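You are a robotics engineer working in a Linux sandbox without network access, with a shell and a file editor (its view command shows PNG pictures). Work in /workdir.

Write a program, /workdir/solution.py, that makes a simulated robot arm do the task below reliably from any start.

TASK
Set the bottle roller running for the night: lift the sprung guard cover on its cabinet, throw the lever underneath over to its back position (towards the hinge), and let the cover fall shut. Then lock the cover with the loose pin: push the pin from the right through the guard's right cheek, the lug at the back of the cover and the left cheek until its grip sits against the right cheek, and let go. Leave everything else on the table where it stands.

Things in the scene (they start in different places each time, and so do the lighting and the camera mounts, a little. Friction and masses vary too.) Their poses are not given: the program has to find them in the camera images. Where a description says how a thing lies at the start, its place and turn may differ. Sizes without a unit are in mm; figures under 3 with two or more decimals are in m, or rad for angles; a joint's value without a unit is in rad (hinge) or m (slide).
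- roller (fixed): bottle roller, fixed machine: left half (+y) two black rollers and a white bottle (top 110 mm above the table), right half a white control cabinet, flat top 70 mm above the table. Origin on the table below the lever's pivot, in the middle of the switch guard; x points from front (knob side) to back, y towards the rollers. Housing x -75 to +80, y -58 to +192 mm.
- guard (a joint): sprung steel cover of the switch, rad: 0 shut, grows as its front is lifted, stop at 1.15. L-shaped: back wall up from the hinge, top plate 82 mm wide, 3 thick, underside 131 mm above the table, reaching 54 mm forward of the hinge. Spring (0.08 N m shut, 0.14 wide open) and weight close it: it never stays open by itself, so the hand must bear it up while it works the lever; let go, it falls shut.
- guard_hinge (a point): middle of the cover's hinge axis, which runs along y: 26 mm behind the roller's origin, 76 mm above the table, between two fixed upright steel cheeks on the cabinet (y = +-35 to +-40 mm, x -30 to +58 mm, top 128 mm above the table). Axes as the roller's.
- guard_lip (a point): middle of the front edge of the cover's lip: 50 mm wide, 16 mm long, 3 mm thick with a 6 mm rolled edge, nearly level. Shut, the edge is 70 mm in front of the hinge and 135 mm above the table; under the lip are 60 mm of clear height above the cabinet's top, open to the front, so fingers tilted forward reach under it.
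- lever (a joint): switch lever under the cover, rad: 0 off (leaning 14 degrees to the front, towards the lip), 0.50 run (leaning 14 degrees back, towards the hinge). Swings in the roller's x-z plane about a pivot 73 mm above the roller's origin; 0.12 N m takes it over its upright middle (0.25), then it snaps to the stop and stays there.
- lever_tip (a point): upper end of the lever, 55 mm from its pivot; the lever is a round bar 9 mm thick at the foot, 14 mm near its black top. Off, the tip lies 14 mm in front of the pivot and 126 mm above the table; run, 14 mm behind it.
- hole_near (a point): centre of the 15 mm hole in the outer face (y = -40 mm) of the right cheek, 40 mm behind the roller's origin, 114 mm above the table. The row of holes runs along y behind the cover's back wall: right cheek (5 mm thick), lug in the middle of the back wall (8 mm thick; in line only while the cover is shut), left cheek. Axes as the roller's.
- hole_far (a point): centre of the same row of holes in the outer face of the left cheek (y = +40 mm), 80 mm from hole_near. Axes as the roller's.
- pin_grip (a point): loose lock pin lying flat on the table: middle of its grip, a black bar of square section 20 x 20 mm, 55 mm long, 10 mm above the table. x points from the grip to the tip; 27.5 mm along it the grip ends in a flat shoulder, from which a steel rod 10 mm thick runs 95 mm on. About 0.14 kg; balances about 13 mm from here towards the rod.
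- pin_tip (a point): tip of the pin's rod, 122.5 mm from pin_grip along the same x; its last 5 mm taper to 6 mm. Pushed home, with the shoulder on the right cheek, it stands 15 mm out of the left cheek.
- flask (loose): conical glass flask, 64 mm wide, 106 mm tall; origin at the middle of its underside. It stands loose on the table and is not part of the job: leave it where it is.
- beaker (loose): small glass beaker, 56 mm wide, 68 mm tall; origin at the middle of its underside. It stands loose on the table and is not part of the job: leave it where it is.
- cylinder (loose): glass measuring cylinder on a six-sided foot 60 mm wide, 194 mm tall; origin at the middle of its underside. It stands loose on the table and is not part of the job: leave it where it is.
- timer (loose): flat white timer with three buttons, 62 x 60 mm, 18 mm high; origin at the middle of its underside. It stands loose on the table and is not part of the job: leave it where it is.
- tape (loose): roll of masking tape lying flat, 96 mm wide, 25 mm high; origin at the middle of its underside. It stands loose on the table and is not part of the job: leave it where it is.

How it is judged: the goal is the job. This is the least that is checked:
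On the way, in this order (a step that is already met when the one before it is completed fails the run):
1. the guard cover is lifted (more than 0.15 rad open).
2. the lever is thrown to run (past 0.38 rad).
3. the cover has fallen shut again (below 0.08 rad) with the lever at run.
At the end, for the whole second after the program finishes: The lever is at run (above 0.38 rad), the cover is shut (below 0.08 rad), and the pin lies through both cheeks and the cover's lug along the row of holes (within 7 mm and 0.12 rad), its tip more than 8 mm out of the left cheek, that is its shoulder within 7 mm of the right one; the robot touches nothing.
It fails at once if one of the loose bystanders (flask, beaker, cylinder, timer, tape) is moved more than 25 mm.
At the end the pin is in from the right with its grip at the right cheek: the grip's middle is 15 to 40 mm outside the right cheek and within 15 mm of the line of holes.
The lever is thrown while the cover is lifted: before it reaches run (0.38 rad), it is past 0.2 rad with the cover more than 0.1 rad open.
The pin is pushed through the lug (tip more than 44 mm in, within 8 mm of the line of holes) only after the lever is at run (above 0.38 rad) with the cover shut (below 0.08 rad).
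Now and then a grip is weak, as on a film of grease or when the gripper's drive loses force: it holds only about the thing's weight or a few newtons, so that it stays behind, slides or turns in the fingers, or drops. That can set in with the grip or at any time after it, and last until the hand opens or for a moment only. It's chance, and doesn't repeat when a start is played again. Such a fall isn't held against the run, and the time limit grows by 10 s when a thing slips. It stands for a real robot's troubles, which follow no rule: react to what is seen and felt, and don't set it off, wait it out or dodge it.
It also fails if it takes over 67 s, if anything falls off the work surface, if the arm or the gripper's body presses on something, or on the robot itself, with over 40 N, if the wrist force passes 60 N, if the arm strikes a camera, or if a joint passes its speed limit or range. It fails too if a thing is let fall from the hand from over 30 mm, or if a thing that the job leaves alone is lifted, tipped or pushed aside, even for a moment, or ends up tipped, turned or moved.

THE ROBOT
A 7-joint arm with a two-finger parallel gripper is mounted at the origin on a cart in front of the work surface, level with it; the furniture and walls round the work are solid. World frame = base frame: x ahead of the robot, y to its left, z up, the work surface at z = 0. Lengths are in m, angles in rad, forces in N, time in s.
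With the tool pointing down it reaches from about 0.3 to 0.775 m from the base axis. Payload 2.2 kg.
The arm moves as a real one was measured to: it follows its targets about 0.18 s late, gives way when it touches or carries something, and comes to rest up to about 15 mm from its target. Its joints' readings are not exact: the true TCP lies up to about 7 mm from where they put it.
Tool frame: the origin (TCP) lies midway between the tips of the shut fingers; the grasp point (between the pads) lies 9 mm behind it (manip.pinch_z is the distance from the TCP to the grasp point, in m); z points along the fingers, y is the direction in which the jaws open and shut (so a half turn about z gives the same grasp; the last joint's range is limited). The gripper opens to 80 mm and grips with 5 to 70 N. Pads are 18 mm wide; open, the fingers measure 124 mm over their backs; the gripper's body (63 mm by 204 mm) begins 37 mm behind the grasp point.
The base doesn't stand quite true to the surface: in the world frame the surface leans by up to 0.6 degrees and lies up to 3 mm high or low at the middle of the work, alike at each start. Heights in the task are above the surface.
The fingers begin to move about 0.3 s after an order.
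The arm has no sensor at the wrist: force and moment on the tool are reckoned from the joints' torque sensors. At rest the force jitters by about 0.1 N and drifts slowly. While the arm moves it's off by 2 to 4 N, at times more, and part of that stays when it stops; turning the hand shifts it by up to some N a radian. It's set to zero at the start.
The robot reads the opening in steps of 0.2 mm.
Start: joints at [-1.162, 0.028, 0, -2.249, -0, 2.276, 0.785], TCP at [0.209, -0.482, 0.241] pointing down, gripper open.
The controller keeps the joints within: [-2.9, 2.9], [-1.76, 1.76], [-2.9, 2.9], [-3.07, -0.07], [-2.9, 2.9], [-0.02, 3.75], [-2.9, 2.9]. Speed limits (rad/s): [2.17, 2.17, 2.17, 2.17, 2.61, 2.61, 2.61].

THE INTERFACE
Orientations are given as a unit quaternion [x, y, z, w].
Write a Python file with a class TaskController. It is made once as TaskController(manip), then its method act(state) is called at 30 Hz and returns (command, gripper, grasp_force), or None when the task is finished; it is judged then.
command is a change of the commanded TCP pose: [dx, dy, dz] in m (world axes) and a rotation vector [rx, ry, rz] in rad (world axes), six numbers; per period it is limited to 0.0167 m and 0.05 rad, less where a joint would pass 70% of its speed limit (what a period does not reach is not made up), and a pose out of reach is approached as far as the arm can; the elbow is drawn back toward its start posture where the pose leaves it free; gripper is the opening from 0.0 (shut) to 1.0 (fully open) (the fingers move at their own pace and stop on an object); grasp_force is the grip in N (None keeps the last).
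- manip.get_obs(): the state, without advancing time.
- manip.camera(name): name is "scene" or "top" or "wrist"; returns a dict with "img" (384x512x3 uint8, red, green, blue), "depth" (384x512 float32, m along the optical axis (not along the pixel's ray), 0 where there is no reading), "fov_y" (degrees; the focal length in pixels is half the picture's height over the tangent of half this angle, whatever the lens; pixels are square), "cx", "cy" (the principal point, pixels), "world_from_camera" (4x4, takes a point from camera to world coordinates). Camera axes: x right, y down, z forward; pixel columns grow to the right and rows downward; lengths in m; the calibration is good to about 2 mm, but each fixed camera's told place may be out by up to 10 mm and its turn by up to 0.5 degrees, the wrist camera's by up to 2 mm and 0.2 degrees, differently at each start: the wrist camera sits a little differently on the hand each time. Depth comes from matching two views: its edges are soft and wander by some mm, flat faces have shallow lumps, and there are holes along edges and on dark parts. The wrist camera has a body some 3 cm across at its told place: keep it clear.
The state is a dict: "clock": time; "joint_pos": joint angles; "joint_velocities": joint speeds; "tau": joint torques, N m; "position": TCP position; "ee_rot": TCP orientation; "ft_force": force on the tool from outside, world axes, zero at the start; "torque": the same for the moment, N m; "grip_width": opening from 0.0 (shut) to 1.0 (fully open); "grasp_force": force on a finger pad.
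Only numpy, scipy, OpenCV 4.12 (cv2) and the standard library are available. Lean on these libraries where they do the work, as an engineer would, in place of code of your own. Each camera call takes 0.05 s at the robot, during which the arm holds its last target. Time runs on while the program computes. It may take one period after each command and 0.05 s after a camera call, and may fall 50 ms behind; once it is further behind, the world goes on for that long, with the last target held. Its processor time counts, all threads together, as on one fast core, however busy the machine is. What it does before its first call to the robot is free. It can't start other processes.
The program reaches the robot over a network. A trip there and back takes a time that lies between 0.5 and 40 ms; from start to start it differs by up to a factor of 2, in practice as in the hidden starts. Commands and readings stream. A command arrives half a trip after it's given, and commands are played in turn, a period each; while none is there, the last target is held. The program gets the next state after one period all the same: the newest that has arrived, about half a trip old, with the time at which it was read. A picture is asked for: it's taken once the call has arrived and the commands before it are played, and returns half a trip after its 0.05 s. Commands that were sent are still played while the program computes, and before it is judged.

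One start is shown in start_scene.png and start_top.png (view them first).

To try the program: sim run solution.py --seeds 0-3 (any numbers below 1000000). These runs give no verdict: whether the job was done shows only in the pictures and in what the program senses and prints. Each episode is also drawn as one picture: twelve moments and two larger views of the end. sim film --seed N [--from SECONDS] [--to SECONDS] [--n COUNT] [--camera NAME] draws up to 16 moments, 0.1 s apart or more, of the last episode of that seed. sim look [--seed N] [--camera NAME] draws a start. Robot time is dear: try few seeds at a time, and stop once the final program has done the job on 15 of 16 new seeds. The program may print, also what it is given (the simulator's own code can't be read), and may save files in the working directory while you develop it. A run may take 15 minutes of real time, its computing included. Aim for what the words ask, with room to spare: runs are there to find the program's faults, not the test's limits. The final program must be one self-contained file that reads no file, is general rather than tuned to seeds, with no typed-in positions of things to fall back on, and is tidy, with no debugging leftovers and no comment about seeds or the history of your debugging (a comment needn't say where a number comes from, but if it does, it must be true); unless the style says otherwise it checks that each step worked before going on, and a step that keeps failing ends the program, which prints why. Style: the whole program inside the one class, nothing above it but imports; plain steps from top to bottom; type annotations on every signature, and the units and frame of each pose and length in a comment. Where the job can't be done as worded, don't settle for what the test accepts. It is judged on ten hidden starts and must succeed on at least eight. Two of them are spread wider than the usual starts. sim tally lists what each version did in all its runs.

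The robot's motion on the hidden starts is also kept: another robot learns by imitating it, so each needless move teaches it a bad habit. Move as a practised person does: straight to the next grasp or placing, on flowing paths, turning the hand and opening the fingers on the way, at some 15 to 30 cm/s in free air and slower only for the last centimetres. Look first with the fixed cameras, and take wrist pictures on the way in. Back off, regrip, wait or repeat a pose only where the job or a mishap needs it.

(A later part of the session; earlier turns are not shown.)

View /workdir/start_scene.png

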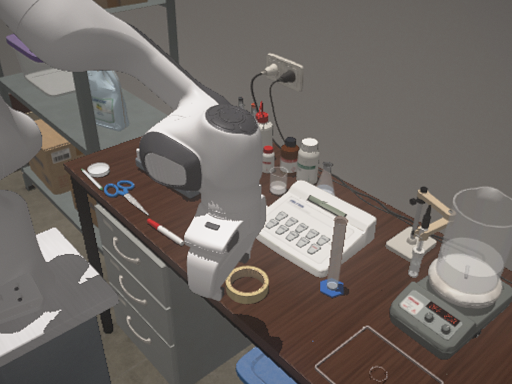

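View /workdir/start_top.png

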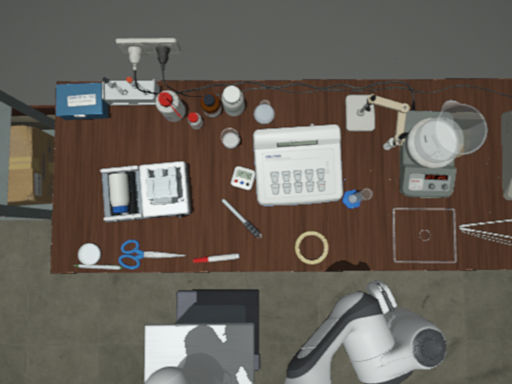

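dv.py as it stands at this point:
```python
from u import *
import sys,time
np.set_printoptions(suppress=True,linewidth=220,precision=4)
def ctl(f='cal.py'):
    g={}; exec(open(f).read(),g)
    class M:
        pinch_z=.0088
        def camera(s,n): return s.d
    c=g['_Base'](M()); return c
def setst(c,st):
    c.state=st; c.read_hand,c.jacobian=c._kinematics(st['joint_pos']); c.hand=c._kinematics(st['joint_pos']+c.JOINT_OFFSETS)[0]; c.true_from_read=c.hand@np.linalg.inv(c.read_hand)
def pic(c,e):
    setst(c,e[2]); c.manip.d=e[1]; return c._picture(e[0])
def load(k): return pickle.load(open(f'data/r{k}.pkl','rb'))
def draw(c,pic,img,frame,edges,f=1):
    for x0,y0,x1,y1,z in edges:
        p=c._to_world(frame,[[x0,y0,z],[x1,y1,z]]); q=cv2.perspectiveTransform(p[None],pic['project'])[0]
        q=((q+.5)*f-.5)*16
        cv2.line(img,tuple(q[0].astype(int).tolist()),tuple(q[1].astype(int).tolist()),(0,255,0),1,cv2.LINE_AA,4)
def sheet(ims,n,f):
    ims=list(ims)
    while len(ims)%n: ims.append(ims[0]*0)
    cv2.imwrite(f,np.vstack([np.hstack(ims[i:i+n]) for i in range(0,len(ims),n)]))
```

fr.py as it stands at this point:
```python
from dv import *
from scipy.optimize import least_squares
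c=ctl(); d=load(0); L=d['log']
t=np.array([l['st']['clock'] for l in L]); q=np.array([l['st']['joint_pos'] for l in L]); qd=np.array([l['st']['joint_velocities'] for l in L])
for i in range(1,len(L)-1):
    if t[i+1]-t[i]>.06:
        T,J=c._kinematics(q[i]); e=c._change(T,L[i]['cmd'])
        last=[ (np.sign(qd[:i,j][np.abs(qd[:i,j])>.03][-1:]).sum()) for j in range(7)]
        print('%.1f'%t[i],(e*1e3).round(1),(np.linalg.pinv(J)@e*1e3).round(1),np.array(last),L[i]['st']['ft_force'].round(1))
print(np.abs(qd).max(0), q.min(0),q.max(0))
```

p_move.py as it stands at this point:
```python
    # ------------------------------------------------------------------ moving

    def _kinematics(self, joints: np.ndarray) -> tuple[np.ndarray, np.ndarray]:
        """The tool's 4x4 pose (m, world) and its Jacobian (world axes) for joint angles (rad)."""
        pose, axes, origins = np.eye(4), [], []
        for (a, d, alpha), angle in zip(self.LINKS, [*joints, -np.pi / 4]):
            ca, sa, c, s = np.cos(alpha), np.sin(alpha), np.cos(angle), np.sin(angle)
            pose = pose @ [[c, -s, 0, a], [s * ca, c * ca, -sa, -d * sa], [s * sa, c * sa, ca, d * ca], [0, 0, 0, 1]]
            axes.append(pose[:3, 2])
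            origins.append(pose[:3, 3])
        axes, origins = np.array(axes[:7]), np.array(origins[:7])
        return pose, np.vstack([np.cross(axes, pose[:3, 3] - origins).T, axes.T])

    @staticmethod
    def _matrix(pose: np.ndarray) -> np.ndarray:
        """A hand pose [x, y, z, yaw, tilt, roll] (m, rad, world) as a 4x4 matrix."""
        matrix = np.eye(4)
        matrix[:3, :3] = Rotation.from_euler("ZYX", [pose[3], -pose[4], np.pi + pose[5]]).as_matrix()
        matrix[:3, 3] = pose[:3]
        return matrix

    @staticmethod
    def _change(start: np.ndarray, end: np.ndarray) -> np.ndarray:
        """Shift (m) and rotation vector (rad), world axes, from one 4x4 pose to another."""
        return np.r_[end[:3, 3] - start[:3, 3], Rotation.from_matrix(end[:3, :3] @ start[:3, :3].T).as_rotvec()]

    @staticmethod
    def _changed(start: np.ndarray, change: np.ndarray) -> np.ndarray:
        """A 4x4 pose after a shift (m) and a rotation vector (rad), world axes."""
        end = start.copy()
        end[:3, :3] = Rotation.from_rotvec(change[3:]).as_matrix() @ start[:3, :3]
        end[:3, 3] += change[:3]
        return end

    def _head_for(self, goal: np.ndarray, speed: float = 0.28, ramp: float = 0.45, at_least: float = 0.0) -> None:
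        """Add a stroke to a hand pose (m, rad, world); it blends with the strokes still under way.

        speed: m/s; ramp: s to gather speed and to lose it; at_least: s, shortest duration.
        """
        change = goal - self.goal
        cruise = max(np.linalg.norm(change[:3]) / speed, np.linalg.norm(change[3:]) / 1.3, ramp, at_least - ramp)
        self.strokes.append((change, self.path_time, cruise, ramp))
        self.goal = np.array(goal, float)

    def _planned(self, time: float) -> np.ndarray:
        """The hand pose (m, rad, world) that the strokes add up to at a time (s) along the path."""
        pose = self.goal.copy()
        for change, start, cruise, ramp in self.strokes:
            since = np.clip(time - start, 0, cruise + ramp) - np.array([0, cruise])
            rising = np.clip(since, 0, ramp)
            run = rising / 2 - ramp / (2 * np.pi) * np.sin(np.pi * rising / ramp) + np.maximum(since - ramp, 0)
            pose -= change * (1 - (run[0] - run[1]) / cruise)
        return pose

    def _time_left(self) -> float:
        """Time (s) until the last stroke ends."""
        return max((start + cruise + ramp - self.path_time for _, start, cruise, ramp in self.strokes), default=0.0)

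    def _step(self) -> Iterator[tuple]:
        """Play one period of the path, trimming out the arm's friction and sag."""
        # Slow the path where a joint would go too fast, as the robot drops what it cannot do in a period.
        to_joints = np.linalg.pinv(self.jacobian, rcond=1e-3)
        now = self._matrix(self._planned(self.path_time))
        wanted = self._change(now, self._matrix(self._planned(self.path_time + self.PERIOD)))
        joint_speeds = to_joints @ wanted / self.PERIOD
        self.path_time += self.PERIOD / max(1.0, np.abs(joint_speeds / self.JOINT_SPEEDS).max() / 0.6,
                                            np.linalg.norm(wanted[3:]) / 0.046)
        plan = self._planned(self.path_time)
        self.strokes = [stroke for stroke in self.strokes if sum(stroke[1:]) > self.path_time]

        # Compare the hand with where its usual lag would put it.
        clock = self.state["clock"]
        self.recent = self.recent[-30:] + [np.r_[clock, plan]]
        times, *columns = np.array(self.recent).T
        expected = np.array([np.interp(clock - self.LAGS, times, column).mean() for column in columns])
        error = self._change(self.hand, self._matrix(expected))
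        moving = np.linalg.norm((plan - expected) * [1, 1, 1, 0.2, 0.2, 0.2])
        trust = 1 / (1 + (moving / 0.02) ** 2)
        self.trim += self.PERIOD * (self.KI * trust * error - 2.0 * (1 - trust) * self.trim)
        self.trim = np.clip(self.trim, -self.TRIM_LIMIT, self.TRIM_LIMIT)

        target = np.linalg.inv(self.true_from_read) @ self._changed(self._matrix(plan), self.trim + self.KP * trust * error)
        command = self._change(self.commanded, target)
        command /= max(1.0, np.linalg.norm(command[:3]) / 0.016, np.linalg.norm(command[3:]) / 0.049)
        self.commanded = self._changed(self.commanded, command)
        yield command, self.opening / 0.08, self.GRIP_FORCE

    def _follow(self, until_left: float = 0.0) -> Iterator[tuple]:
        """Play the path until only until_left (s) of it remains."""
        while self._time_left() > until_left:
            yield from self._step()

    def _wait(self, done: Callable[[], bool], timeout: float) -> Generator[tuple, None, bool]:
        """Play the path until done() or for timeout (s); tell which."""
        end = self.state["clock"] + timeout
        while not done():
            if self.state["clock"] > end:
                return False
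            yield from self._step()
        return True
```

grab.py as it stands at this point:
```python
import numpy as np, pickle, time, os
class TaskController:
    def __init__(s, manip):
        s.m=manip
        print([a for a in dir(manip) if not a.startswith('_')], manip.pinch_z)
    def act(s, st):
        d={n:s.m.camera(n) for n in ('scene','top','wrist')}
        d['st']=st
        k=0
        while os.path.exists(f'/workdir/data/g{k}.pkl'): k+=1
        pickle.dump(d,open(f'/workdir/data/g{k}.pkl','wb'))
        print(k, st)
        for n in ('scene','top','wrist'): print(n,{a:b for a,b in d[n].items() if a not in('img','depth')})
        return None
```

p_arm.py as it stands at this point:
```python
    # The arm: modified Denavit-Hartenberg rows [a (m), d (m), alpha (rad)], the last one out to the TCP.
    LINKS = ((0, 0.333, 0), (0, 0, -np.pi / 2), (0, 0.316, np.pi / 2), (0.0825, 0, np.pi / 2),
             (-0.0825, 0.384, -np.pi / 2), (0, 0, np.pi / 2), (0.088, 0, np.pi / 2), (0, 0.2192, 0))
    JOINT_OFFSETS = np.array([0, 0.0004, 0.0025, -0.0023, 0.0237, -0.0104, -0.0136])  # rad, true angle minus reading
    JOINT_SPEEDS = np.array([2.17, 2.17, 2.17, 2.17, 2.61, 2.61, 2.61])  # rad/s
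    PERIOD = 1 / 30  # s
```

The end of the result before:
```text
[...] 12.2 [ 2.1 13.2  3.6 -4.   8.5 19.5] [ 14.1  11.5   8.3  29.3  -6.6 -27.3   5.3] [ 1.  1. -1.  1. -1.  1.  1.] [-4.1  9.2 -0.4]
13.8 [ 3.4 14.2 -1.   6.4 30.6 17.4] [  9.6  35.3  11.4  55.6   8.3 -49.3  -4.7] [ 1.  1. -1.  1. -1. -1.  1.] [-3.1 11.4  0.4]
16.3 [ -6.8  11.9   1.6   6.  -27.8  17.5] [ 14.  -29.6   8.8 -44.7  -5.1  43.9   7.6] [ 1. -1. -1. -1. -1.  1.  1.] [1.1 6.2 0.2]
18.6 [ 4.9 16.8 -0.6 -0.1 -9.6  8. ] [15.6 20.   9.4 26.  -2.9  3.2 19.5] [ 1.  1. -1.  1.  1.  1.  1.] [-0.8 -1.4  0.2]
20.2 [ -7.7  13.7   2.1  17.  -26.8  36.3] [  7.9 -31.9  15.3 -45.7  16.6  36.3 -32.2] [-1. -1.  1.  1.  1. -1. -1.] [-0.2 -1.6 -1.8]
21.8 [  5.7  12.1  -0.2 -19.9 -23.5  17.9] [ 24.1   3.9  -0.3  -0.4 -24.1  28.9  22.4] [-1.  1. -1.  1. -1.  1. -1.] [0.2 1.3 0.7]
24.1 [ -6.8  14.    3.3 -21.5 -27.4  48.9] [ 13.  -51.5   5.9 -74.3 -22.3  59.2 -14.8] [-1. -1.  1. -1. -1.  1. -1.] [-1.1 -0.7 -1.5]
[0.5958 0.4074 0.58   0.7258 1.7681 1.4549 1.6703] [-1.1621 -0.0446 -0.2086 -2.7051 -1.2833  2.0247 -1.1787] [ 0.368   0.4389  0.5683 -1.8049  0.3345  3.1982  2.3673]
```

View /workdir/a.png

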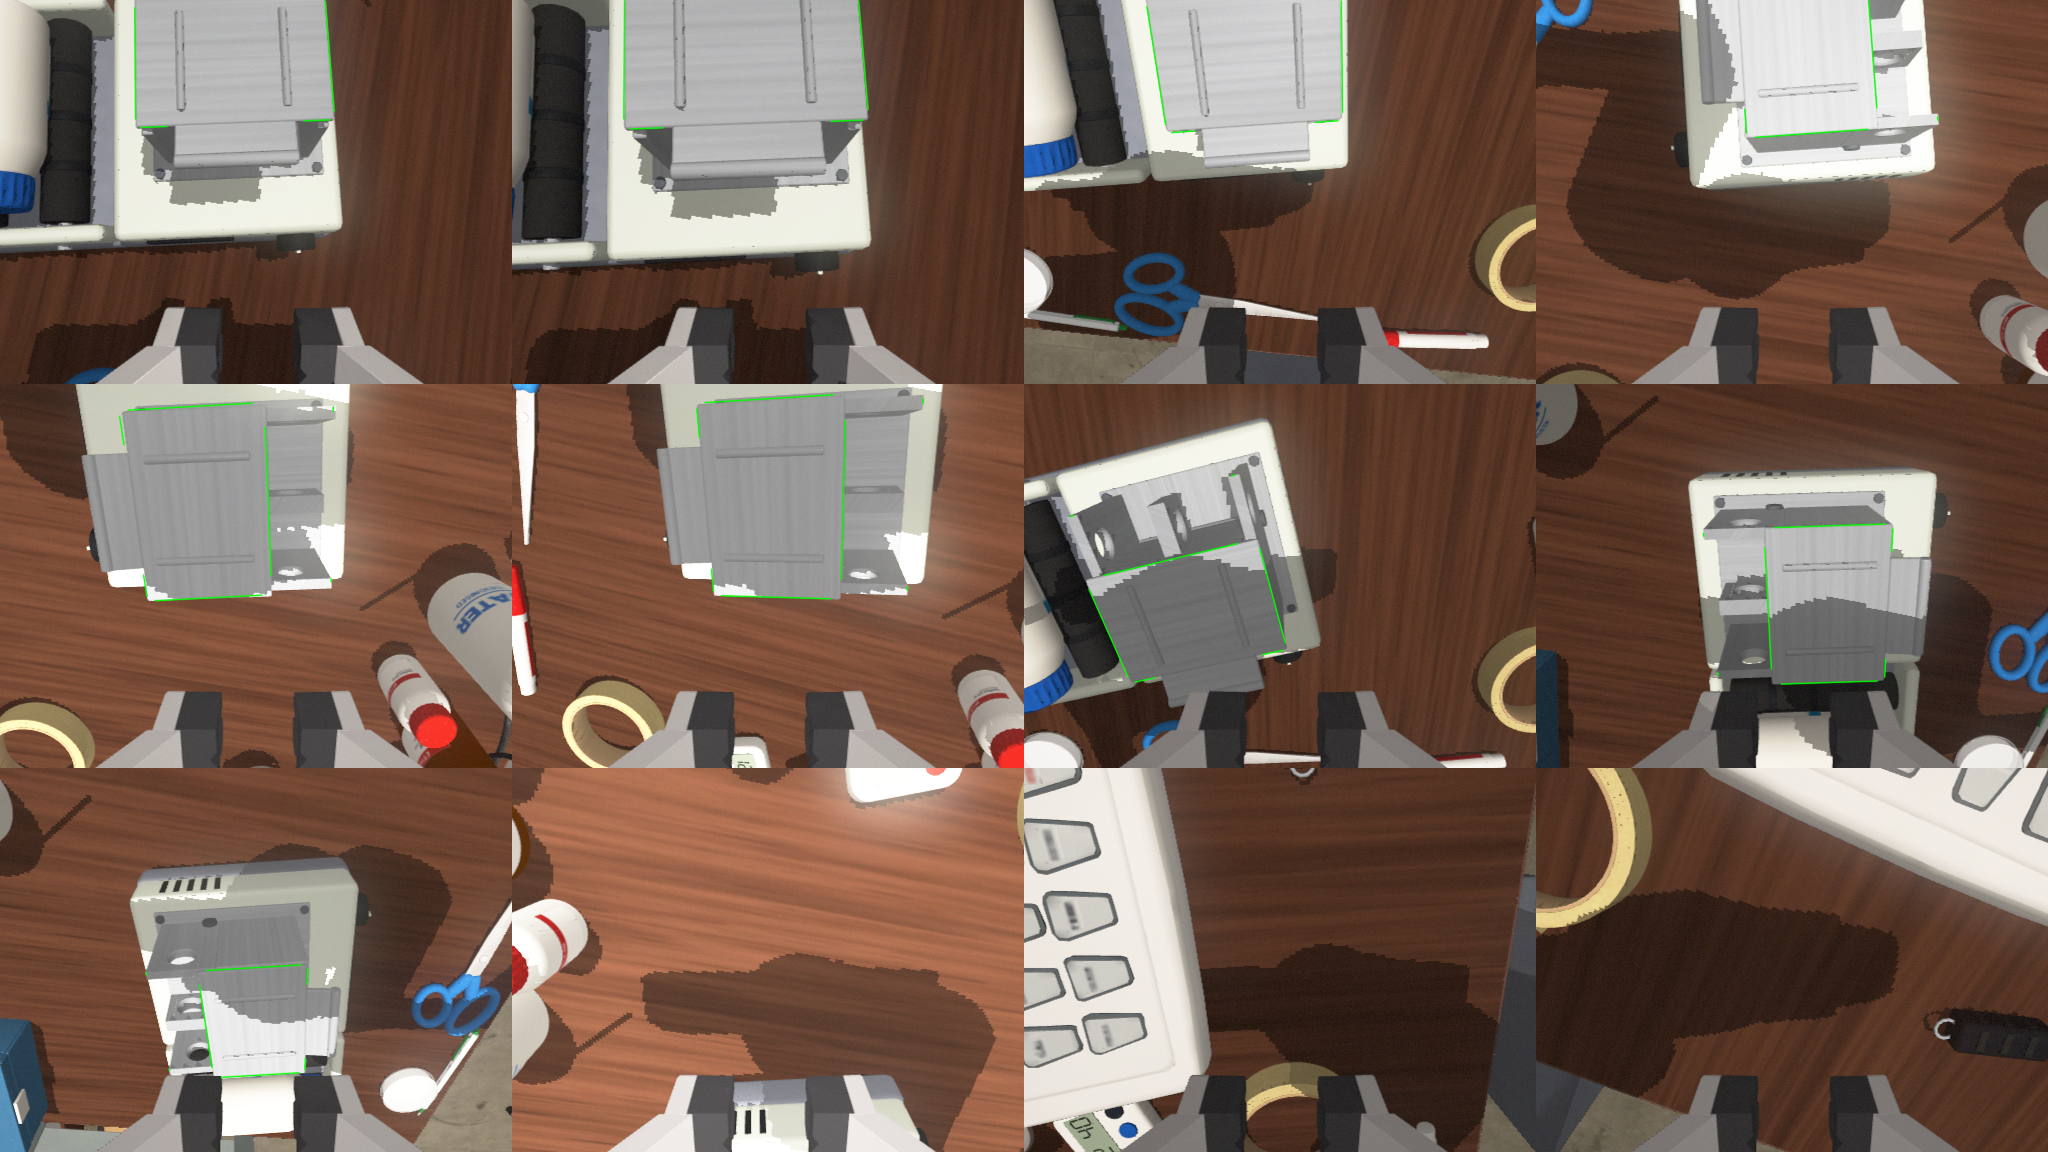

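```bash
cd /workdir; cat > fr.py <<'E'
from dv import *
from scipy.optimize import least_squares
from scipy.signal import savgol_filter
c=ctl(); D=[]
for k in (0,1):
    L=load(k)['log'][:-1]
    t=np.array([l['st']['clock'] for l in L]); q=np.array([l['st']['joint_pos'] for l in L]); qd=np.array([l['st']['joint_velocities'] for l in L])
    qdd=np.gradient(qd,t,axis=0)
    for i in range(len(L)):
        if t[i]<6: continue
        T,J=c._kinematics(q[i]); es=[c._change(T,L[i-n]['cmd']) for n in (1,2,3)]
        if t[i]-t[i-6]>.21: continue
        D.append((k,J,es,qd[i],qdd[i]))
k=np.array([d[0] for d in D]);J=np.array([d[1] for d in D]);es=np.array([d[2] for d in D]);qd=np.array([d[3] for d in D]);qdd=np.array([d[4] for d in D]);Ji=np.linalg.pinv(J)
mv=np.abs(qd)>.04
Kq=np.array([40,30,50,25,35,25,10.]);Kqd=np.array([4,6,5,5,3,2,1.])
def res(v,full=False):
    w=v[0]; e=es[:,0]*(1-w)+es[:,1]*w-v[1:13].reshape(2,6)[k]
    kx=np.repeat(v[13:15],3); dx=np.repeat(v[15:17],3); f=v[17:24]; kd=v[24:31]; m=v[31:38]; b=v[38:45]
    vel=np.einsum('nij,nj->ni',J,qd); acc=np.einsum('nij,nj->ni',J,qdd)
    tau=Kq*np.einsum('nij,nj->ni',Ji,e)+np.einsum('nji,nj->ni',J,kx*e-dx*vel-np.r_[v[45]*np.ones(3),0,0,0]*acc)-kd*qd-m*qdd
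    r=(tau-f*np.sign(qd)-b)
    if full: return r,tau
    return r[mv]
v0=np.r_[.5,np.zeros(12),400,15,37,2,np.ones(7),Kqd,np.zeros(15)]
s=least_squares(res,v0,loss='soft_l1',f_scale=.2);v=s.x
print(v[0],v[1:13],v[13:17],v[17:24],v[24:31],v[31:38],v[38:46],sep='\n')
r,tau=res(v,1)
print([r[mv[:,j],j].std().round(2) for j in range(7)], mv.sum(0))
E
python3 fr.py
```

```text
3.625912597256262
[-0.0065  0.0103  0.0117 -0.0241 -0.0349  0.0586 -0.0072 -0.0024  0.0117 -0.0253 -0.0258  0.0133]
[64.3568 -6.4733  2.682  -0.8239]
[-0.1756  0.5847 -0.1141  0.8493  0.7655  0.2018 -0.014 ]
[4.871  4.6829 7.0411 4.0686 3.0261 2.4628 1.2206]
[ 0.1211  0.1803 -0.3609 -0.1422 -0.1046 -0.0305 -0.0197]
[ 0.0129  1.4722  0.5001  0.8002  1.1468 -0.1176 -0.1867  0.3296]
[np.float64(0.48), np.float64(0.26), np.float64(0.34), np.float64(0.42), np.float64(0.41), np.float64(0.4), np.float64(0.17)] [670 419 542 505 452 519 684]
```

```bash
cd /workdir; cat > fr2.py <<'E'
from dv import *
from scipy.optimize import least_squares
c=ctl(); S=[]
for k in (0,1):
    L=load(k)['log'][:-1]
    t=np.array([l['st']['clock'] for l in L]); q=np.array([l['st']['joint_pos'] for l in L])
    i0=np.argmax(t>6); Js=[];X=[];C=[]
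    for l in L[i0:]:
        T,J=c._kinematics(l['st']['joint_pos']); Js.append(J); C.append(c._change(T,l['cmd']))
    S.append((t[i0:],q[i0:],np.array(Js),np.array(C)))
n=min(len(s[0]) for s in S)
t,q,J,C=[np.stack([s[i][:n] for s in S],1) for i in range(4)]; Ji=np.linalg.pinv(J)
qt=q+np.einsum('nkij,nkj->nki',Ji,C); JT=J.transpose(0,1,3,2); W=np.array([1,1,1,.15,.15,.15])*1e3
def sim(v):
    w=v[0]; off=np.einsum('nkij,kj->nki',Ji,v[1:13].reshape(2,6)*.01); p=np.exp(v[13:38]); kx=np.repeat(p[:2],3); dx=np.repeat(p[2:4],3); f=p[4:11]; kd=p[11:18]; kq=p[18:25]; b=v[38:45]
    K=np.diag(kq)+JT@(kx[:,None]*J); D=np.diag(kd)+JT@(dx[:,None]*J)
    x=q[2].copy(); out=[]; vel=np.zeros((2,7))
    for i in range(3,n):
        dt=(t[i]-t[i-1])[:,None]; tg=qt[i-1]*(1-w)+qt[i-2]*w-off[i]
        tau=(K[i]@(tg-x)[...,None])[...,0]-b; A=D[i]+K[i]*dt[...,None]*.5; dg=A[:,range(7),range(7)]
        for it in range(3):
            for j in range(7):
                r=tau[:,j]-(A[:,j]*vel).sum(1)+dg[:,j]*vel[:,j]; vel[:,j]=np.sign(r)*np.maximum(abs(r)-f[j],0)/dg[:,j]
        x=x+vel*dt; out.append(x)
    return np.einsum('nkij,nkj->nki',J[3:],np.array(out)-q[3:])*W
v0=np.r_[.5,[0,1.4,0,0,0,2]*2,np.log([400,15,37,2,.5,1,.5,1,.5,.4,.3,4,6,5,5,3,2,1,40,30,50,25,35,25,10]),np.zeros(7)]
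print(sim(v0).std((0,1)))
s=least_squares(lambda v:np.r_[sim(v)[20:].ravel(),(v-v0)[13:]*np.r_[np.ones(18)*5,np.ones(7)*30,np.ones(7)*10]],v0,max_nfev=14,diff_step=1e-3,x_scale=1);v=s.x
p=np.exp(v[13:38]);print(v[0],v[1:13],p[:4],p[4:11],p[11:18],p[18:],v[38:],sep='\n');print(sim(v)[20:].std((0,1)))
np.save('data/plant.npy',v)
E
time OMP_NUM_THREADS=1 python3 fr2.py
```

```text
[4.6691 8.441  3.6401 3.4419 2.6922 9.5933]
2.718277556565742
[-0.2032  0.9635  1.3824  1.5106  0.0571  1.3102 -0.2369 -0.2156  1.4006  0.8856  0.3541 -0.7902]
[245.5777   6.5017  25.7098   0.6813]
[0.1703 0.8938 0.2998 0.9587 0.9708 0.442  0.2269]
[4.6326 6.3165 4.7785 4.4915 4.3192 2.1168 1.184 ]
[41.9223 32.205  60.7632 16.7993 29.223  19.3132  6.1382]
[ 1.3201  2.2181  0.4668 -1.4827  0.183   0.6872 -0.1628]
[1.4453 2.9968 1.6377 1.6202 1.5175 0.9605]

real	1m6.113s
user	1m5.978s
sys	0m0.100s
```

```bash
cd /workdir; cat > pl.py <<'E'
from dv import *
c=ctl(); res=pickle.load(open('data/res.pkl','rb'))
q0=np.array([-1.162,.028,0,-2.249,0,2.276,.785])
def play(q,left,Q):
    while c._time_left()>left:
        c.path_time+=1/30; G=c._matrix(c._planned(c.path_time)); q1=q.copy()
        for it in range(2):
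            T,J=c._kinematics(q1); Ji=np.linalg.pinv(J); q1+=Ji@c._change(T,G)
            if it==0: q1+=(np.eye(7)-Ji@J)@(q0-q1)*.008
        Q.append(np.r_[q1,(q1-q)*30/c.JOINT_SPEEDS]); q=q1
    return q
def run(r,pin,W,tilt,zl):
    c.strokes=[];c.path_time=0;c.goal=np.array([.209,-.482,.241,-1.162,0,0]);Q=[]
    at=lambda x,y,z,t: np.r_[c._to_world(r,[x,y,z]),r[3],t,0]
    c._head_for(np.array(W)); q=play(q0,.45,Q)
    c._head_for(at(-.085,0,zl,tilt)); q=play(q,.3,Q)
    c._head_for(at(-.066,0,.112,tilt)); q=play(q,0,Q)
    c._head_for(at(-.007,0,.118,tilt),.06); q=play(q,0,Q)
    c._head_for(at(-.07,0,.118,tilt),.1); q=play(q,.3,Q); n=len(Q)
    yaw=(pin[3]+2.2)%(2*np.pi)-2.2
    if yaw>2.5: yaw-=np.pi
    c._head_for(np.r_[pin[:2],.135,yaw,0,0]); q=play(q,.3,Q)
    c._head_for(np.r_[pin[:2],.004,yaw,0,0]); q=play(q,0,Q)
    Q=np.array(Q); return np.r_[abs(Q[:n,7:13]).max(),abs(Q[n:,7:13]).max(),abs(Q[:,13]).max(),Q[:,5].max(),Q[:,3].min(),abs(Q[:,4]).max(),abs(Q[:,2]).max(),abs(Q[:,6]).max()]
for W,tilt,zl in (([.46,-.27,.19,-.6,.15,0],.5,.14),([.47,-.27,.14,-.6,0,0],.5,.135),([.47,-.27,.14,-.6,.2,0],.5,.135),([.47,-.27,.14,-.6,.4,0],.5,.135),([.47,-.27,.14,-.6,.2,0],.4,.135),([.45,-.25,.13,-.6,.1,0],.45,.135)):
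    o=np.array([run(r,p,W,tilt,zl) for r,p in res[::2]+[(np.array([.53,.05,0,-.35]),res[3][1]),(np.array([.53,.16,0,.35]),res[3][1])]]); print(W,tilt,zl); print(np.median(o,0).round(2),np.abs(o[:-2]).max(0).round(2),o[-2].round(2),o[-1].round(2))
E
OMP_NUM_THREADS=1 python3 pl.py
```

```text
[0.46, -0.27, 0.19, -0.6, 0.15, 0] 0.5 0.14
[ 1.    1.34  1.91  3.16 -2.69  1.67  1.3   2.53] [3.03 2.39 3.17 3.31 2.73 2.05 1.48 2.79] [ 0.97  3.26  3.25  3.22 -2.77  1.7   1.43  2.77] [ 8.13  1.25  3.42  3.57 -2.81  1.59  1.56  0.89]
[0.47, -0.27, 0.14, -0.6, 0, 0] 0.5 0.135
[ 0.95  1.61  1.72  3.18 -2.64  1.61  1.29  2.54] [2.3  2.72 3.3  3.45 2.69 1.96 1.48 2.75] [ 0.93  4.13  3.74  3.23 -2.78  1.7   1.43  2.78] [ 0.97  1.85  0.42  3.45 -2.8   1.09  1.47  0.94]
[0.47, -0.27, 0.14, -0.6, 0.2, 0] 0.5 0.135
[ 0.74  1.63  1.73  3.18 -2.65  1.6   1.29  2.54] [1.76 2.78 3.36 3.45 2.69 1.96 1.48 2.74] [ 0.73  4.31  3.85  3.23 -2.78  1.7   1.43  2.78] [ 0.84  1.9   0.43  3.44 -2.81  1.1   1.47  0.99]
[0.47, -0.27, 0.14, -0.6, 0.4, 0] 0.5 0.135
[ 0.62  1.82  1.23  3.23 -2.63  1.53  1.3   2.51] [1.49 4.46 2.88 3.47 2.7  1.79 1.47 2.67] [ 0.71  4.82  4.12  3.24 -2.79  1.7   1.43  2.79] [ 0.91  2.53  0.59  3.45 -2.8   1.12  1.47  1.34]
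[0.47, -0.27, 0.14, -0.6, 0.2, 0] 0.4 0.135
[ 0.36  1.17  1.11  3.11 -2.64  1.11  1.14  2.09] [0.5  1.91 1.49 3.23 2.68 1.22 1.45 2.61] [ 0.46  2.74  2.55  3.15 -2.8   1.33  1.54  2.45] [ 0.52  1.84  0.42  3.27 -2.77  1.03  1.5   0.99]
[0.45, -0.25, 0.13, -0.6, 0.1, 0] 0.45 0.135
[ 0.63  1.38  1.42  3.14 -2.66  1.4   1.26  2.29] [0.9  2.28 2.24 3.34 2.69 1.62 1.47 2.66] [ 0.69  3.5   2.98  3.19 -2.8   1.51  1.44  2.63] [ 0.92  1.99  0.37  3.36 -2.79  1.07  1.47  0.97]
```

```bash
cd /workdir; cat > idn2.py <<'E'
from dv import *
c=ctl(); q0=np.array([-1.162,.028,0,-2.249,0,2.276,.785]); lim=c.JOINT_SPEEDS*.7/30
def simik(L,k,mode,clip):
    q=q0.copy();out=[]
    for l in L:
        T,J=c._kinematics(q); G=c._changed(T,l['out'][0]); qq=q.copy()
        for it in range(2):
            if it: T,J=c._kinematics(qq)
            Ji=J.T@np.linalg.inv(J@J.T+1e-6*np.eye(6)); d=Ji@c._change(T,G)
            if it==0: d+=(np.eye(7)-Ji@J)@(k*np.clip(q0-qq,-clip,clip)*mode)
            qq+=d
        d=qq-q; q=q+d/max(1,np.abs(d/lim).max()); out.append(q)
    return np.array(out)
Ls=[load(k)['log'][:500] for k in (0,1)]
for name,mode in dict(q3=np.eye(7)[2],no17=np.r_[0,np.ones(5),0],q35=np.eye(7)[2]+np.eye(7)[4]).items():
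  for k,clip in ((.005,9),(.01,9),(.02,9),(.033,9),(.06,9),(.03,.15),(.03,.3),(.1,.1)):
    print(name,k,clip,[np.abs(simik(L,k,mode,clip)[:-6]-np.array([l['st']['joint_pos'] for l in L])[6:]).mean(0).round(3)[[0,2,4]] for L in Ls])
for l in Ls[0][:190:6]: print(round(l['st']['clock'],2),l['st']['joint_pos'].round(2))
E
OMP_NUM_THREADS=1 python3 idn2.py
```

```text
q3 0.005 9 [array([0.448, 0.464, 0.162]), array([0.388, 0.396, 0.075])]
q3 0.01 9 [array([0.242, 0.246, 0.073]), array([0.178, 0.18 , 0.036])]
q3 0.02 9 [array([0.06 , 0.06 , 0.024]), array([0.027, 0.026, 0.028])]
q3 0.033 9 [array([0.05 , 0.05 , 0.028]), array([0.068, 0.067, 0.032])]
q3 0.06 9 [array([0.109, 0.107, 0.04 ]), array([0.123, 0.121, 0.037])]
q3 0.03 0.15 [array([0.27 , 0.278, 0.09 ]), array([0.184, 0.186, 0.036])]
q3 0.03 0.3 [array([0.055, 0.053, 0.023]), array([0.027, 0.028, 0.031])]
q3 0.1 0.1 [array([0.078, 0.079, 0.036]), array([0.102, 0.1  , 0.037])]
no17 0.005 9 [array([0.395, 0.406, 0.135]), array([0.385, 0.393, 0.074])]
no17 0.01 9 [array([0.195, 0.197, 0.057]), array([0.18 , 0.182, 0.036])]
no17 0.02 9 [array([0.025, 0.024, 0.023]), array([0.021, 0.021, 0.029])]
no17 0.033 9 [array([0.073, 0.071, 0.034]), array([0.06 , 0.059, 0.033])]
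no17 0.06 9 [array([0.169, 0.161, 0.071]), array([0.115, 0.113, 0.037])]
no17 0.03 0.15 [array([0.22 , 0.224, 0.07 ]), array([0.192, 0.193, 0.037])]
no17 0.03 0.3 [array([0.039, 0.037, 0.024]), array([0.018, 0.019, 0.031])]
no17 0.1 0.1 [array([0.077, 0.078, 0.037]), array([0.095, 0.094, 0.037])]
q35 0.005 9 [array([0.392, 0.403, 0.134]), array([0.386, 0.394, 0.075])]
q35 0.01 9 [array([0.187, 0.189, 0.055]), array([0.179, 0.181, 0.036])]
q35 0.02 9 [array([0.014, 0.013, 0.025]), array([0.019, 0.018, 0.029])]
q35 0.033 9 [array([0.087, 0.085, 0.038]), array([0.063, 0.062, 0.033])]
q35 0.06 9 [array([0.183, 0.173, 0.086]), array([0.119, 0.117, 0.037])]
q35 0.03 0.15 [array([0.22 , 0.225, 0.07 ]), array([0.197, 0.199, 0.038])]
q35 0.03 0.3 [array([0.031, 0.029, 0.024]), array([0.019, 0.019, 0.031])]
q35 0.1 0.1 [array([0.081, 0.081, 0.037]), array([0.094, 0.093, 0.037])]
0.0 [-1.16  0.03  0.   -2.25  0.    2.28  0.79]
0.39 [-1.16  0.03  0.   -2.25 -0.    2.28  0.79]
0.59 [-1.16  0.03  0.01 -2.25 -0.    2.28  0.79]
0.79 [-1.12  0.03  0.05 -2.28 -0.    2.31  0.79]
0.99 [-1.05  0.02  0.1  -2.33  0.    2.38  0.8 ]
1.19 [-0.99  0.02  0.15 -2.36 -0.    2.44  0.82]
1.39 [-0.92  0.02  0.19 -2.39 -0.01  2.5   0.84]
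1.59 [-0.85  0.03  0.23 -2.39 -0.03  2.55  0.87]
1.79 [-0.79  0.06  0.26 -2.4  -0.06  2.61  0.89]
1.99 [-0.73  0.05  0.28 -2.44 -0.06  2.69  0.89]
2.19 [-0.65  0.02  0.32 -2.52 -0.06  2.78  0.89]
2.39 [-0.57 -0.02  0.35 -2.6  -0.05  2.87  0.89]
2.59 [-0.48 -0.04  0.38 -2.66 -0.04  2.95  0.89]
2.79 [-0.4  -0.04  0.42 -2.69 -0.04  3.03  0.89]
2.99 [-0.38 -0.04  0.49 -2.71 -0.18  3.1   0.99]
3.19 [-0.43 -0.03  0.57 -2.7  -0.5   3.15  1.25]
3.39 [-0.44 -0.01  0.56 -2.68 -0.71  3.16  1.42]
3.59 [-0.42 -0.    0.54 -2.68 -0.72  3.17  1.43]
3.79 [-0.38 -0.    0.5  -2.68 -0.72  3.17  1.43]
4.06 [-0.33 -0.    0.45 -2.68 -0.72  3.17  1.43]
4.26 [-0.3  -0.    0.42 -2.68 -0.72  3.17  1.43]
4.46 [-0.25  0.01  0.34 -2.66 -0.85  3.17  1.54]
4.66 [-0.17  0.05  0.24 -2.62 -1.05  3.17  1.71]
4.86 [-0.08  0.1   0.14 -2.57 -1.23  3.18  1.87]
5.06 [-0.03  0.13  0.08 -2.55 -1.28  3.19  1.93]
5.26 [-0.    0.13  0.05 -2.54 -1.28  3.19  1.94]
5.46 [ 0.02  0.13  0.03 -2.54 -1.28  3.19  1.94]
5.73 [ 0.05  0.13 -0.   -2.54 -1.28  3.2   1.94]
5.93 [ 0.06  0.13 -0.   -2.54 -1.23  3.2   1.91]
6.13 [ 0.02  0.13  0.07 -2.55 -1.    3.19  1.72]
6.33 [-0.06  0.13  0.19 -2.57 -0.76  3.16  1.51]
6.53 [-0.13  0.12  0.3  -2.57 -0.52  3.11  1.3 ]
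```

```bash
cd /workdir; python3 - <<'E'
s=open('pl.py').read()
s=s.replace("@(q0-q1)*.008","@(np.clip(q0-q1,-.35,.35)*[0,0,1,0,1,0,0])*.025").replace("def run(r,pin,W,tilt,zl)","def run(r,pin,W,tilt,zl,sk)")
s=s.replace("r[3],t,0]","r[3]+np.clip(np.arctan2(r[1],r[0]-.05)-r[3],-sk,sk),t,0]")
a=s.index('for W,tilt');b=s.index('    o=np')
s=s[:a]+"for W,tilt,zl,sk in [([.47,-.27,.14,-.6,t0,0],t,.135,sk) for t0,t in((.2,.5),(.4,.5),(.2,.4),(.1,.3)) for sk in (0,.15,.3)]:\n"+s[b:].replace("tilt,zl)","tilt,zl,sk)")
open('pl.py','w').write(s)
E
OMP_NUM_THREADS=1 python3 pl.py
```

```text
[0.47, -0.27, 0.14, -0.6, 0.2, 0] 0.5 0.135 0
[ 0.68  2.16  1.44  3.24 -2.65  1.52  1.24  2.53] [2.13 4.33 3.28 3.98 2.72 2.63 1.47 2.8 ] [ 0.76  6.44  4.27  3.26 -2.79  1.71  1.43  2.79] [ 0.33  2.27  0.52  3.44 -2.81  1.1   1.46  1.01]
[0.47, -0.27, 0.14, -0.6, 0.2, 0] 0.5 0.135 0.15
[ 0.85  2.3   1.05  3.35 -2.67  1.34  1.29  2.29] [1.38 3.54 2.25 3.44 2.73 1.72 1.47 2.58] [ 0.87  6.41  6.61  3.3  -2.76  1.87  1.44  2.79] [ 0.96  2.62  0.62  3.45 -2.81  1.12  1.46  1.11]
[0.47, -0.27, 0.14, -0.6, 0.2, 0] 0.5 0.135 0.3
[ 0.93  1.9   0.67  3.39 -2.68  1.01  1.27  1.6 ] [1.38 3.28 3.02 3.44 2.73 1.77 1.46 2.56] [ 1.05  0.36  1.    4.01 -2.71  2.9   0.3   2.84] [ 0.96  2.62  0.62  3.45 -2.81  1.12  1.46  1.11]
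[0.47, -0.27, 0.14, -0.6, 0.4, 0] 0.5 0.135 0
[ 0.69  2.31  1.15  3.32 -2.66  1.26  1.26  2.37] [1.02 4.16 2.07 3.44 2.73 1.53 1.47 2.61] [ 0.78  6.82  4.42  3.26 -2.79  1.71  1.43  2.8 ] [ 0.61  2.61  0.61  3.45 -2.82  1.12  1.46  1.2 ]
[0.47, -0.27, 0.14, -0.6, 0.4, 0] 0.5 0.135 0.15
[ 0.67  2.43  0.76  3.39 -2.68  1.1   1.25  1.89] [0.78 3.15 2.23 3.43 2.75 1.6  1.46 2.59] [ 0.81  3.27  1.26  4.08 -2.63  2.54  0.77  2.84] [ 0.78  2.88  0.69  3.45 -2.82  1.12  1.47  1.24]
[0.47, -0.27, 0.14, -0.6, 0.4, 0] 0.5 0.135 0.3
[ 0.65  1.49  0.68  3.4  -2.68  0.96  1.21  1.45] [1.04 3.15 1.15 4.25 2.75 2.68 1.46 2.74] [ 1.86  0.71  2.01  4.01 -2.65  2.98  0.98  3.04] [ 0.78  2.88  0.69  3.45 -2.82  1.12  1.47  1.24]
[0.47, -0.27, 0.14, -0.6, 0.2, 0] 0.4 0.135 0
[ 0.36  1.32  1.03  3.16 -2.65  0.96  0.81  1.99] [0.47 2.13 1.45 3.24 2.69 1.11 1.34 2.51] [ 0.48  2.91  2.98  3.16 -2.8   1.28  0.75  2.42] [ 0.32  1.79  0.43  3.27 -2.78  0.86  1.54  0.97]
[0.47, -0.27, 0.14, -0.6, 0.2, 0] 0.4 0.135 0.15
[ 0.37  1.38  0.86  3.19 -2.66  0.81  0.93  1.71] [0.44 1.79 1.33 3.25 2.71 1.1  1.18 2.42] [ 0.53  3.35  2.62  3.18 -2.8   1.35  1.55  2.32] [ 0.46  1.94  0.45  3.27 -2.78  0.87  1.54  0.97]
[0.47, -0.27, 0.14, -0.6, 0.2, 0] 0.4 0.135 0.3
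[ 0.37  1.23  0.71  3.21 -2.67  0.63  0.89  1.28] [0.44 1.79 1.06 3.25 2.71 0.98 1.14 2.41] [ 0.62  3.19  2.1   3.2  -2.78  1.38  1.46  2.19] [ 0.46  1.94  0.45  3.27 -2.78  0.87  1.54  0.97]
[0.47, -0.27, 0.14, -0.6, 0.1, 0] 0.3 0.135 0
[ 0.28  0.6   0.91  3.03 -2.61  0.55  0.35  1.64] [0.29 0.75 1.17 3.08 2.66 0.72 0.39 2.52] [ 0.33  1.11  1.52  3.04 -2.76  0.86  0.31  2.03] [ 0.25  0.54  0.8   3.1  -2.73  0.48  0.47  1.29]
[0.47, -0.27, 0.14, -0.6, 0.1, 0] 0.3 0.135 0.15
[ 0.26  0.57  0.85  3.05 -2.62  0.46  0.37  1.38] [0.28 0.72 1.06 3.08 2.66 0.65 0.4  2.52] [ 0.35  1.14  1.5   3.06 -2.75  0.81  0.32  1.83] [ 0.25  0.56  0.84  3.1  -2.73  0.47  0.46  1.3 ]
[0.47, -0.27, 0.14, -0.6, 0.1, 0] 0.3 0.135 0.3
[ 0.25  0.53  0.77  3.05 -2.62  0.32  0.37  1.2 ] [0.28 0.71 1.03 3.08 2.66 0.52 0.4  2.51] [ 0.31  1.03  1.36  3.08 -2.75  0.7   0.34  1.57] [ 0.25  0.56  0.84  3.1  -2.73  0.47  0.46  1.3 ]
```

```bash
cd /workdir; sed -i 's/np.array(\[0, 0.0004, 0.0025, -0.0023, 0.0237, -0.0104, -0.0136\])/np.array([0, 0.003, 0.0027, -0.0005, 0.021, -0.0104, -0.0138])/' p_arm.py
python3 - <<'E'
s=open('p_move.py').read()
s=s.replace('''        to_joints = np.linalg.pinv(self.jacobian, rcond=1e-3)
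''','''        ahead = np.linalg.pinv(self.jacobian, rcond=1e-2) @ self._change(self.read_hand, self.commanded)
        to_joints = np.linalg.pinv(self._kinematics(self.state["joint_pos"] + ahead)[1], rcond=1e-3)
''')
s=s.replace("        moving = ","        self.lagging = error[:3]\n        moving = ")
open('p_move.py','w').write(s)
E
cat > p_job1.py <<'E'
    def _at_guard(self, x, y, z):
        return np.r_[self._to_world(self.roller, [x, y, z]), self.roller[3], 0.32, 0]
    def say(self,*a):
        print('%.2f'%self.state['clock'],*[np.round(x,4) if isinstance(x,(np.ndarray,float)) else x for x in a])
    def _insertion(self, depth):
        yaw = self.roller[3] + self.side*np.pi/2
        pose = np.array([0,0,0,yaw,-self.pitch*self.side,0.])
        pose[:3] = self._to_world(self.roller,[.04,-.04+depth,.114]) - self._matrix(pose)[:3,:3]@self.tip
        return pose
    def _tip(self):
        return self._to_frame(self.roller, self.hand[:3,3]+self.hand[:3,:3]@self.tip)-[.04,-.04,.114]
    def _job(self):
        self._begin()
        top=self._picture('top'); self._calibrate_wrist_camera()
        rough=self.roller=self._find_roller(top); pin=self._find_pin(top)
        self.opening=0.002
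        self._head_for(np.array([.47,-.26,.16,-.6,.1,0])); yield from self._follow(.45)
        self._head_for(self._at_guard(-.08,0,.145)); yield from self._follow(.15)
        self._head_for(self._at_guard(-.08,0,.125)); 
        yield from self._wait(lambda: self._to_frame(self.roller,self.hand[:3,3])[1]>-.025,2)
        self.roller=self._measure_roller(self._picture('wrist'),rough,.025); self.say('roller',rough,self.roller)
        pin[:2]+=(self.roller-rough)[:2]; pin[2]=self.roller[2]+.01
        self._head_for(self._at_guard(-.060,0,.107),.1,.35); yield from self._follow(.15)
        self._head_for(self._at_guard(-.037,0,.120),.05,.3); yield from self._follow(.3)
        self._head_for(self._at_guard(-.008,0,.120),.05,.3); yield from self._follow()
        yield from self._wait(lambda: self._to_frame(self.roller,self.hand[:3,3])[0]>-.0095,1)
        self.say('pushed',self._to_frame(self.roller,self.hand[:3,3])); self._picture('wrist')
        self._head_for(self._at_guard(-.07,0,.122),.12,.3); yield from self._follow()
        yield from self._wait(lambda: self._to_frame(self.roller,self.hand[:3,3])[0]<-.06,1)
        self.say('again',self._measure_roller(self._picture('wrist'),self.roller,.006))
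        yaw=(pin[3]+2.2)%(2*np.pi)-2.2; self.side=1
        if yaw>2.6: yaw-=np.pi; self.side=-1
        def grasp(h):
            return np.r_[self._to_world(pin,[.011,0,h-.01]),yaw+(pin[3]+(self.side<0)*np.pi-yaw+np.pi)%(2*np.pi)-np.pi,0,0]
        self.opening=.04
        self._head_for(grasp(.125)); yield from self._follow(.3)
        self._head_for(grasp(.04),.2)
        yield from self._wait(lambda: self.hand[2,3]<.11,3)
        p=self._picture('wrist'); old=pin; pin=self._measure_pin(p,pin); self.say('pin',old,pin,self.dbg); table=self._level(p,pin[:3]-[0,0,.01],.12,.015)
        yield from self._follow(.4)
        self._head_for(grasp(.0035),.08,.35); yield from self._follow()
        yield from self._wait(lambda: np.linalg.norm(self.hand[:3,3]-self.goal[:3])<.003,1)
        self.opening=0
        yield from self._wait(lambda: self.state['grasp_force']>20,1.5)
        self.say('closed',self.state['grip_width']*80,self._to_frame(pin,self.hand[:3,3]))
        tip=self._to_world(pin,[self.TIP,0,0]); tip[2]+=table[:2]@(tip-pin[:3])[:2]
        self.tip=self.hand[:3,:3].T@(tip-self.hand[:3,3]); ax=self.hand[:3,:3].T@(tip-pin[:3]); self.pitch=-np.arcsin(ax[2]/self.TIP); self.say(self.tip,self.pitch,self.side); self.tip[1]=0
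        self._picture('wrist')
        self._head_for(grasp(.15)); yield from self._follow(.45); self._picture('wrist')
        g=self._insertion(-.035); g[2]+=.03
        self._head_for(g); yield from self._follow(.45)
        self._head_for(self._insertion(-.012),.1); self._picture('wrist'); yield from self._follow(); self._picture('wrist'); self.say('arrived',self._tip())
        yield from self._wait(lambda: np.linalg.norm(self._tip()[[0,2]])<.001,2); self.say('lined',self._tip()); self._picture('wrist')
        self._head_for(self._insertion(.012),.035,.3); yield from self._follow(.3)
        self._head_for(self._insertion(.096),.08,.3)
        yield from self._wait(lambda: self._tip()[1]>.0945 or np.linalg.norm(self.lagging)>.012,3); self.say('in',self._tip()); self._picture('wrist')
        self.opening=.036
        yield from self._wait(lambda: self.state['grip_width']>.4,1.5)
        self._picture('wrist')
        self._head_for(self.goal+[0,-.005,.08,0,0,0],.2); yield from self._follow(); self._picture('wrist'); self._picture('top')
E
cat > mk.sh <<'E'
(cat p_head.py; echo "class TaskController:"; cat p_arm.py p_const.py p_init.py $1 p_move.py p_see.py p_dev.py) > dev.py
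E
sh mk.sh p_job1.py; sim run dev.py --seeds 6,0
```

```text
seed 6: ran (20.17 s, 0.11 s of it while the program computed)
  peaks (forces smoothed over 0.04 s; joint_speed as a share of its limit): {'wrist_N': 15.3, 'joint_speed': 0.59}
  printed:
    3.08 roller [ 0.5749  0.0761  0.     -0.0524] [0.5755 0.078  0.0033 0.004 ]
    5.34 pushed [-0.0083  0.0002  0.126 ]
    6.24 again None
    8.57 pin [ 0.401  -0.1773  0.0133  1.4661] [ 0.3979 -0.1775  0.0116  1.4751] 0.9013842
    10.05 closed 19.6412 [ 0.0107 -0.0019 -0.0097]
    10.05 [ 0.1118 -0.0017 -0.0099] 0.0012 1
    12.55 arrived [ 0.004  -0.0121 -0.0016]
    13.39 lined [ 0.0004 -0.0121 -0.0003]
    17.19 in [ 0.0011  0.093  -0.0004]
    saved 3
seed 0: ran (22.04 s, 0.18 s of it while the program computed)
  peaks (forces smoothed over 0.04 s; joint_speed as a share of its limit): {'wrist_N': 15.32, 'joint_speed': 0.61}
  printed:
    3.08 roller [ 0.5895  0.0693  0.     -0.2094] [ 0.5815  0.0702  0.0029 -0.1631]
    5.35 pushed [-0.0094 -0.0006  0.126 ]
    6.25 again None
    8.68 pin [ 0.4545 -0.3724  0.0129 -3.0718] [ 0.4548 -0.3735  0.0117 -3.061 ] 0.9984674
    10.15 closed 19.6412 [ 0.0091  0.0013 -0.0082]
    10.15 [-0.1133 -0.0012 -0.0076] -0.0052 -1
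    13.29 arrived [-0.0002 -0.0148 -0.0044]
    15.19 lined [ 0.0007 -0.0117  0.0003]
    18.99 in [-0.0001  0.0943 -0.0001]
    saved 2
seed 0 drawn, picture: /workdir/pics/film_29_0.png
seed 6 drawn, picture: /workdir/pics/film_29_6.png
2 run
```

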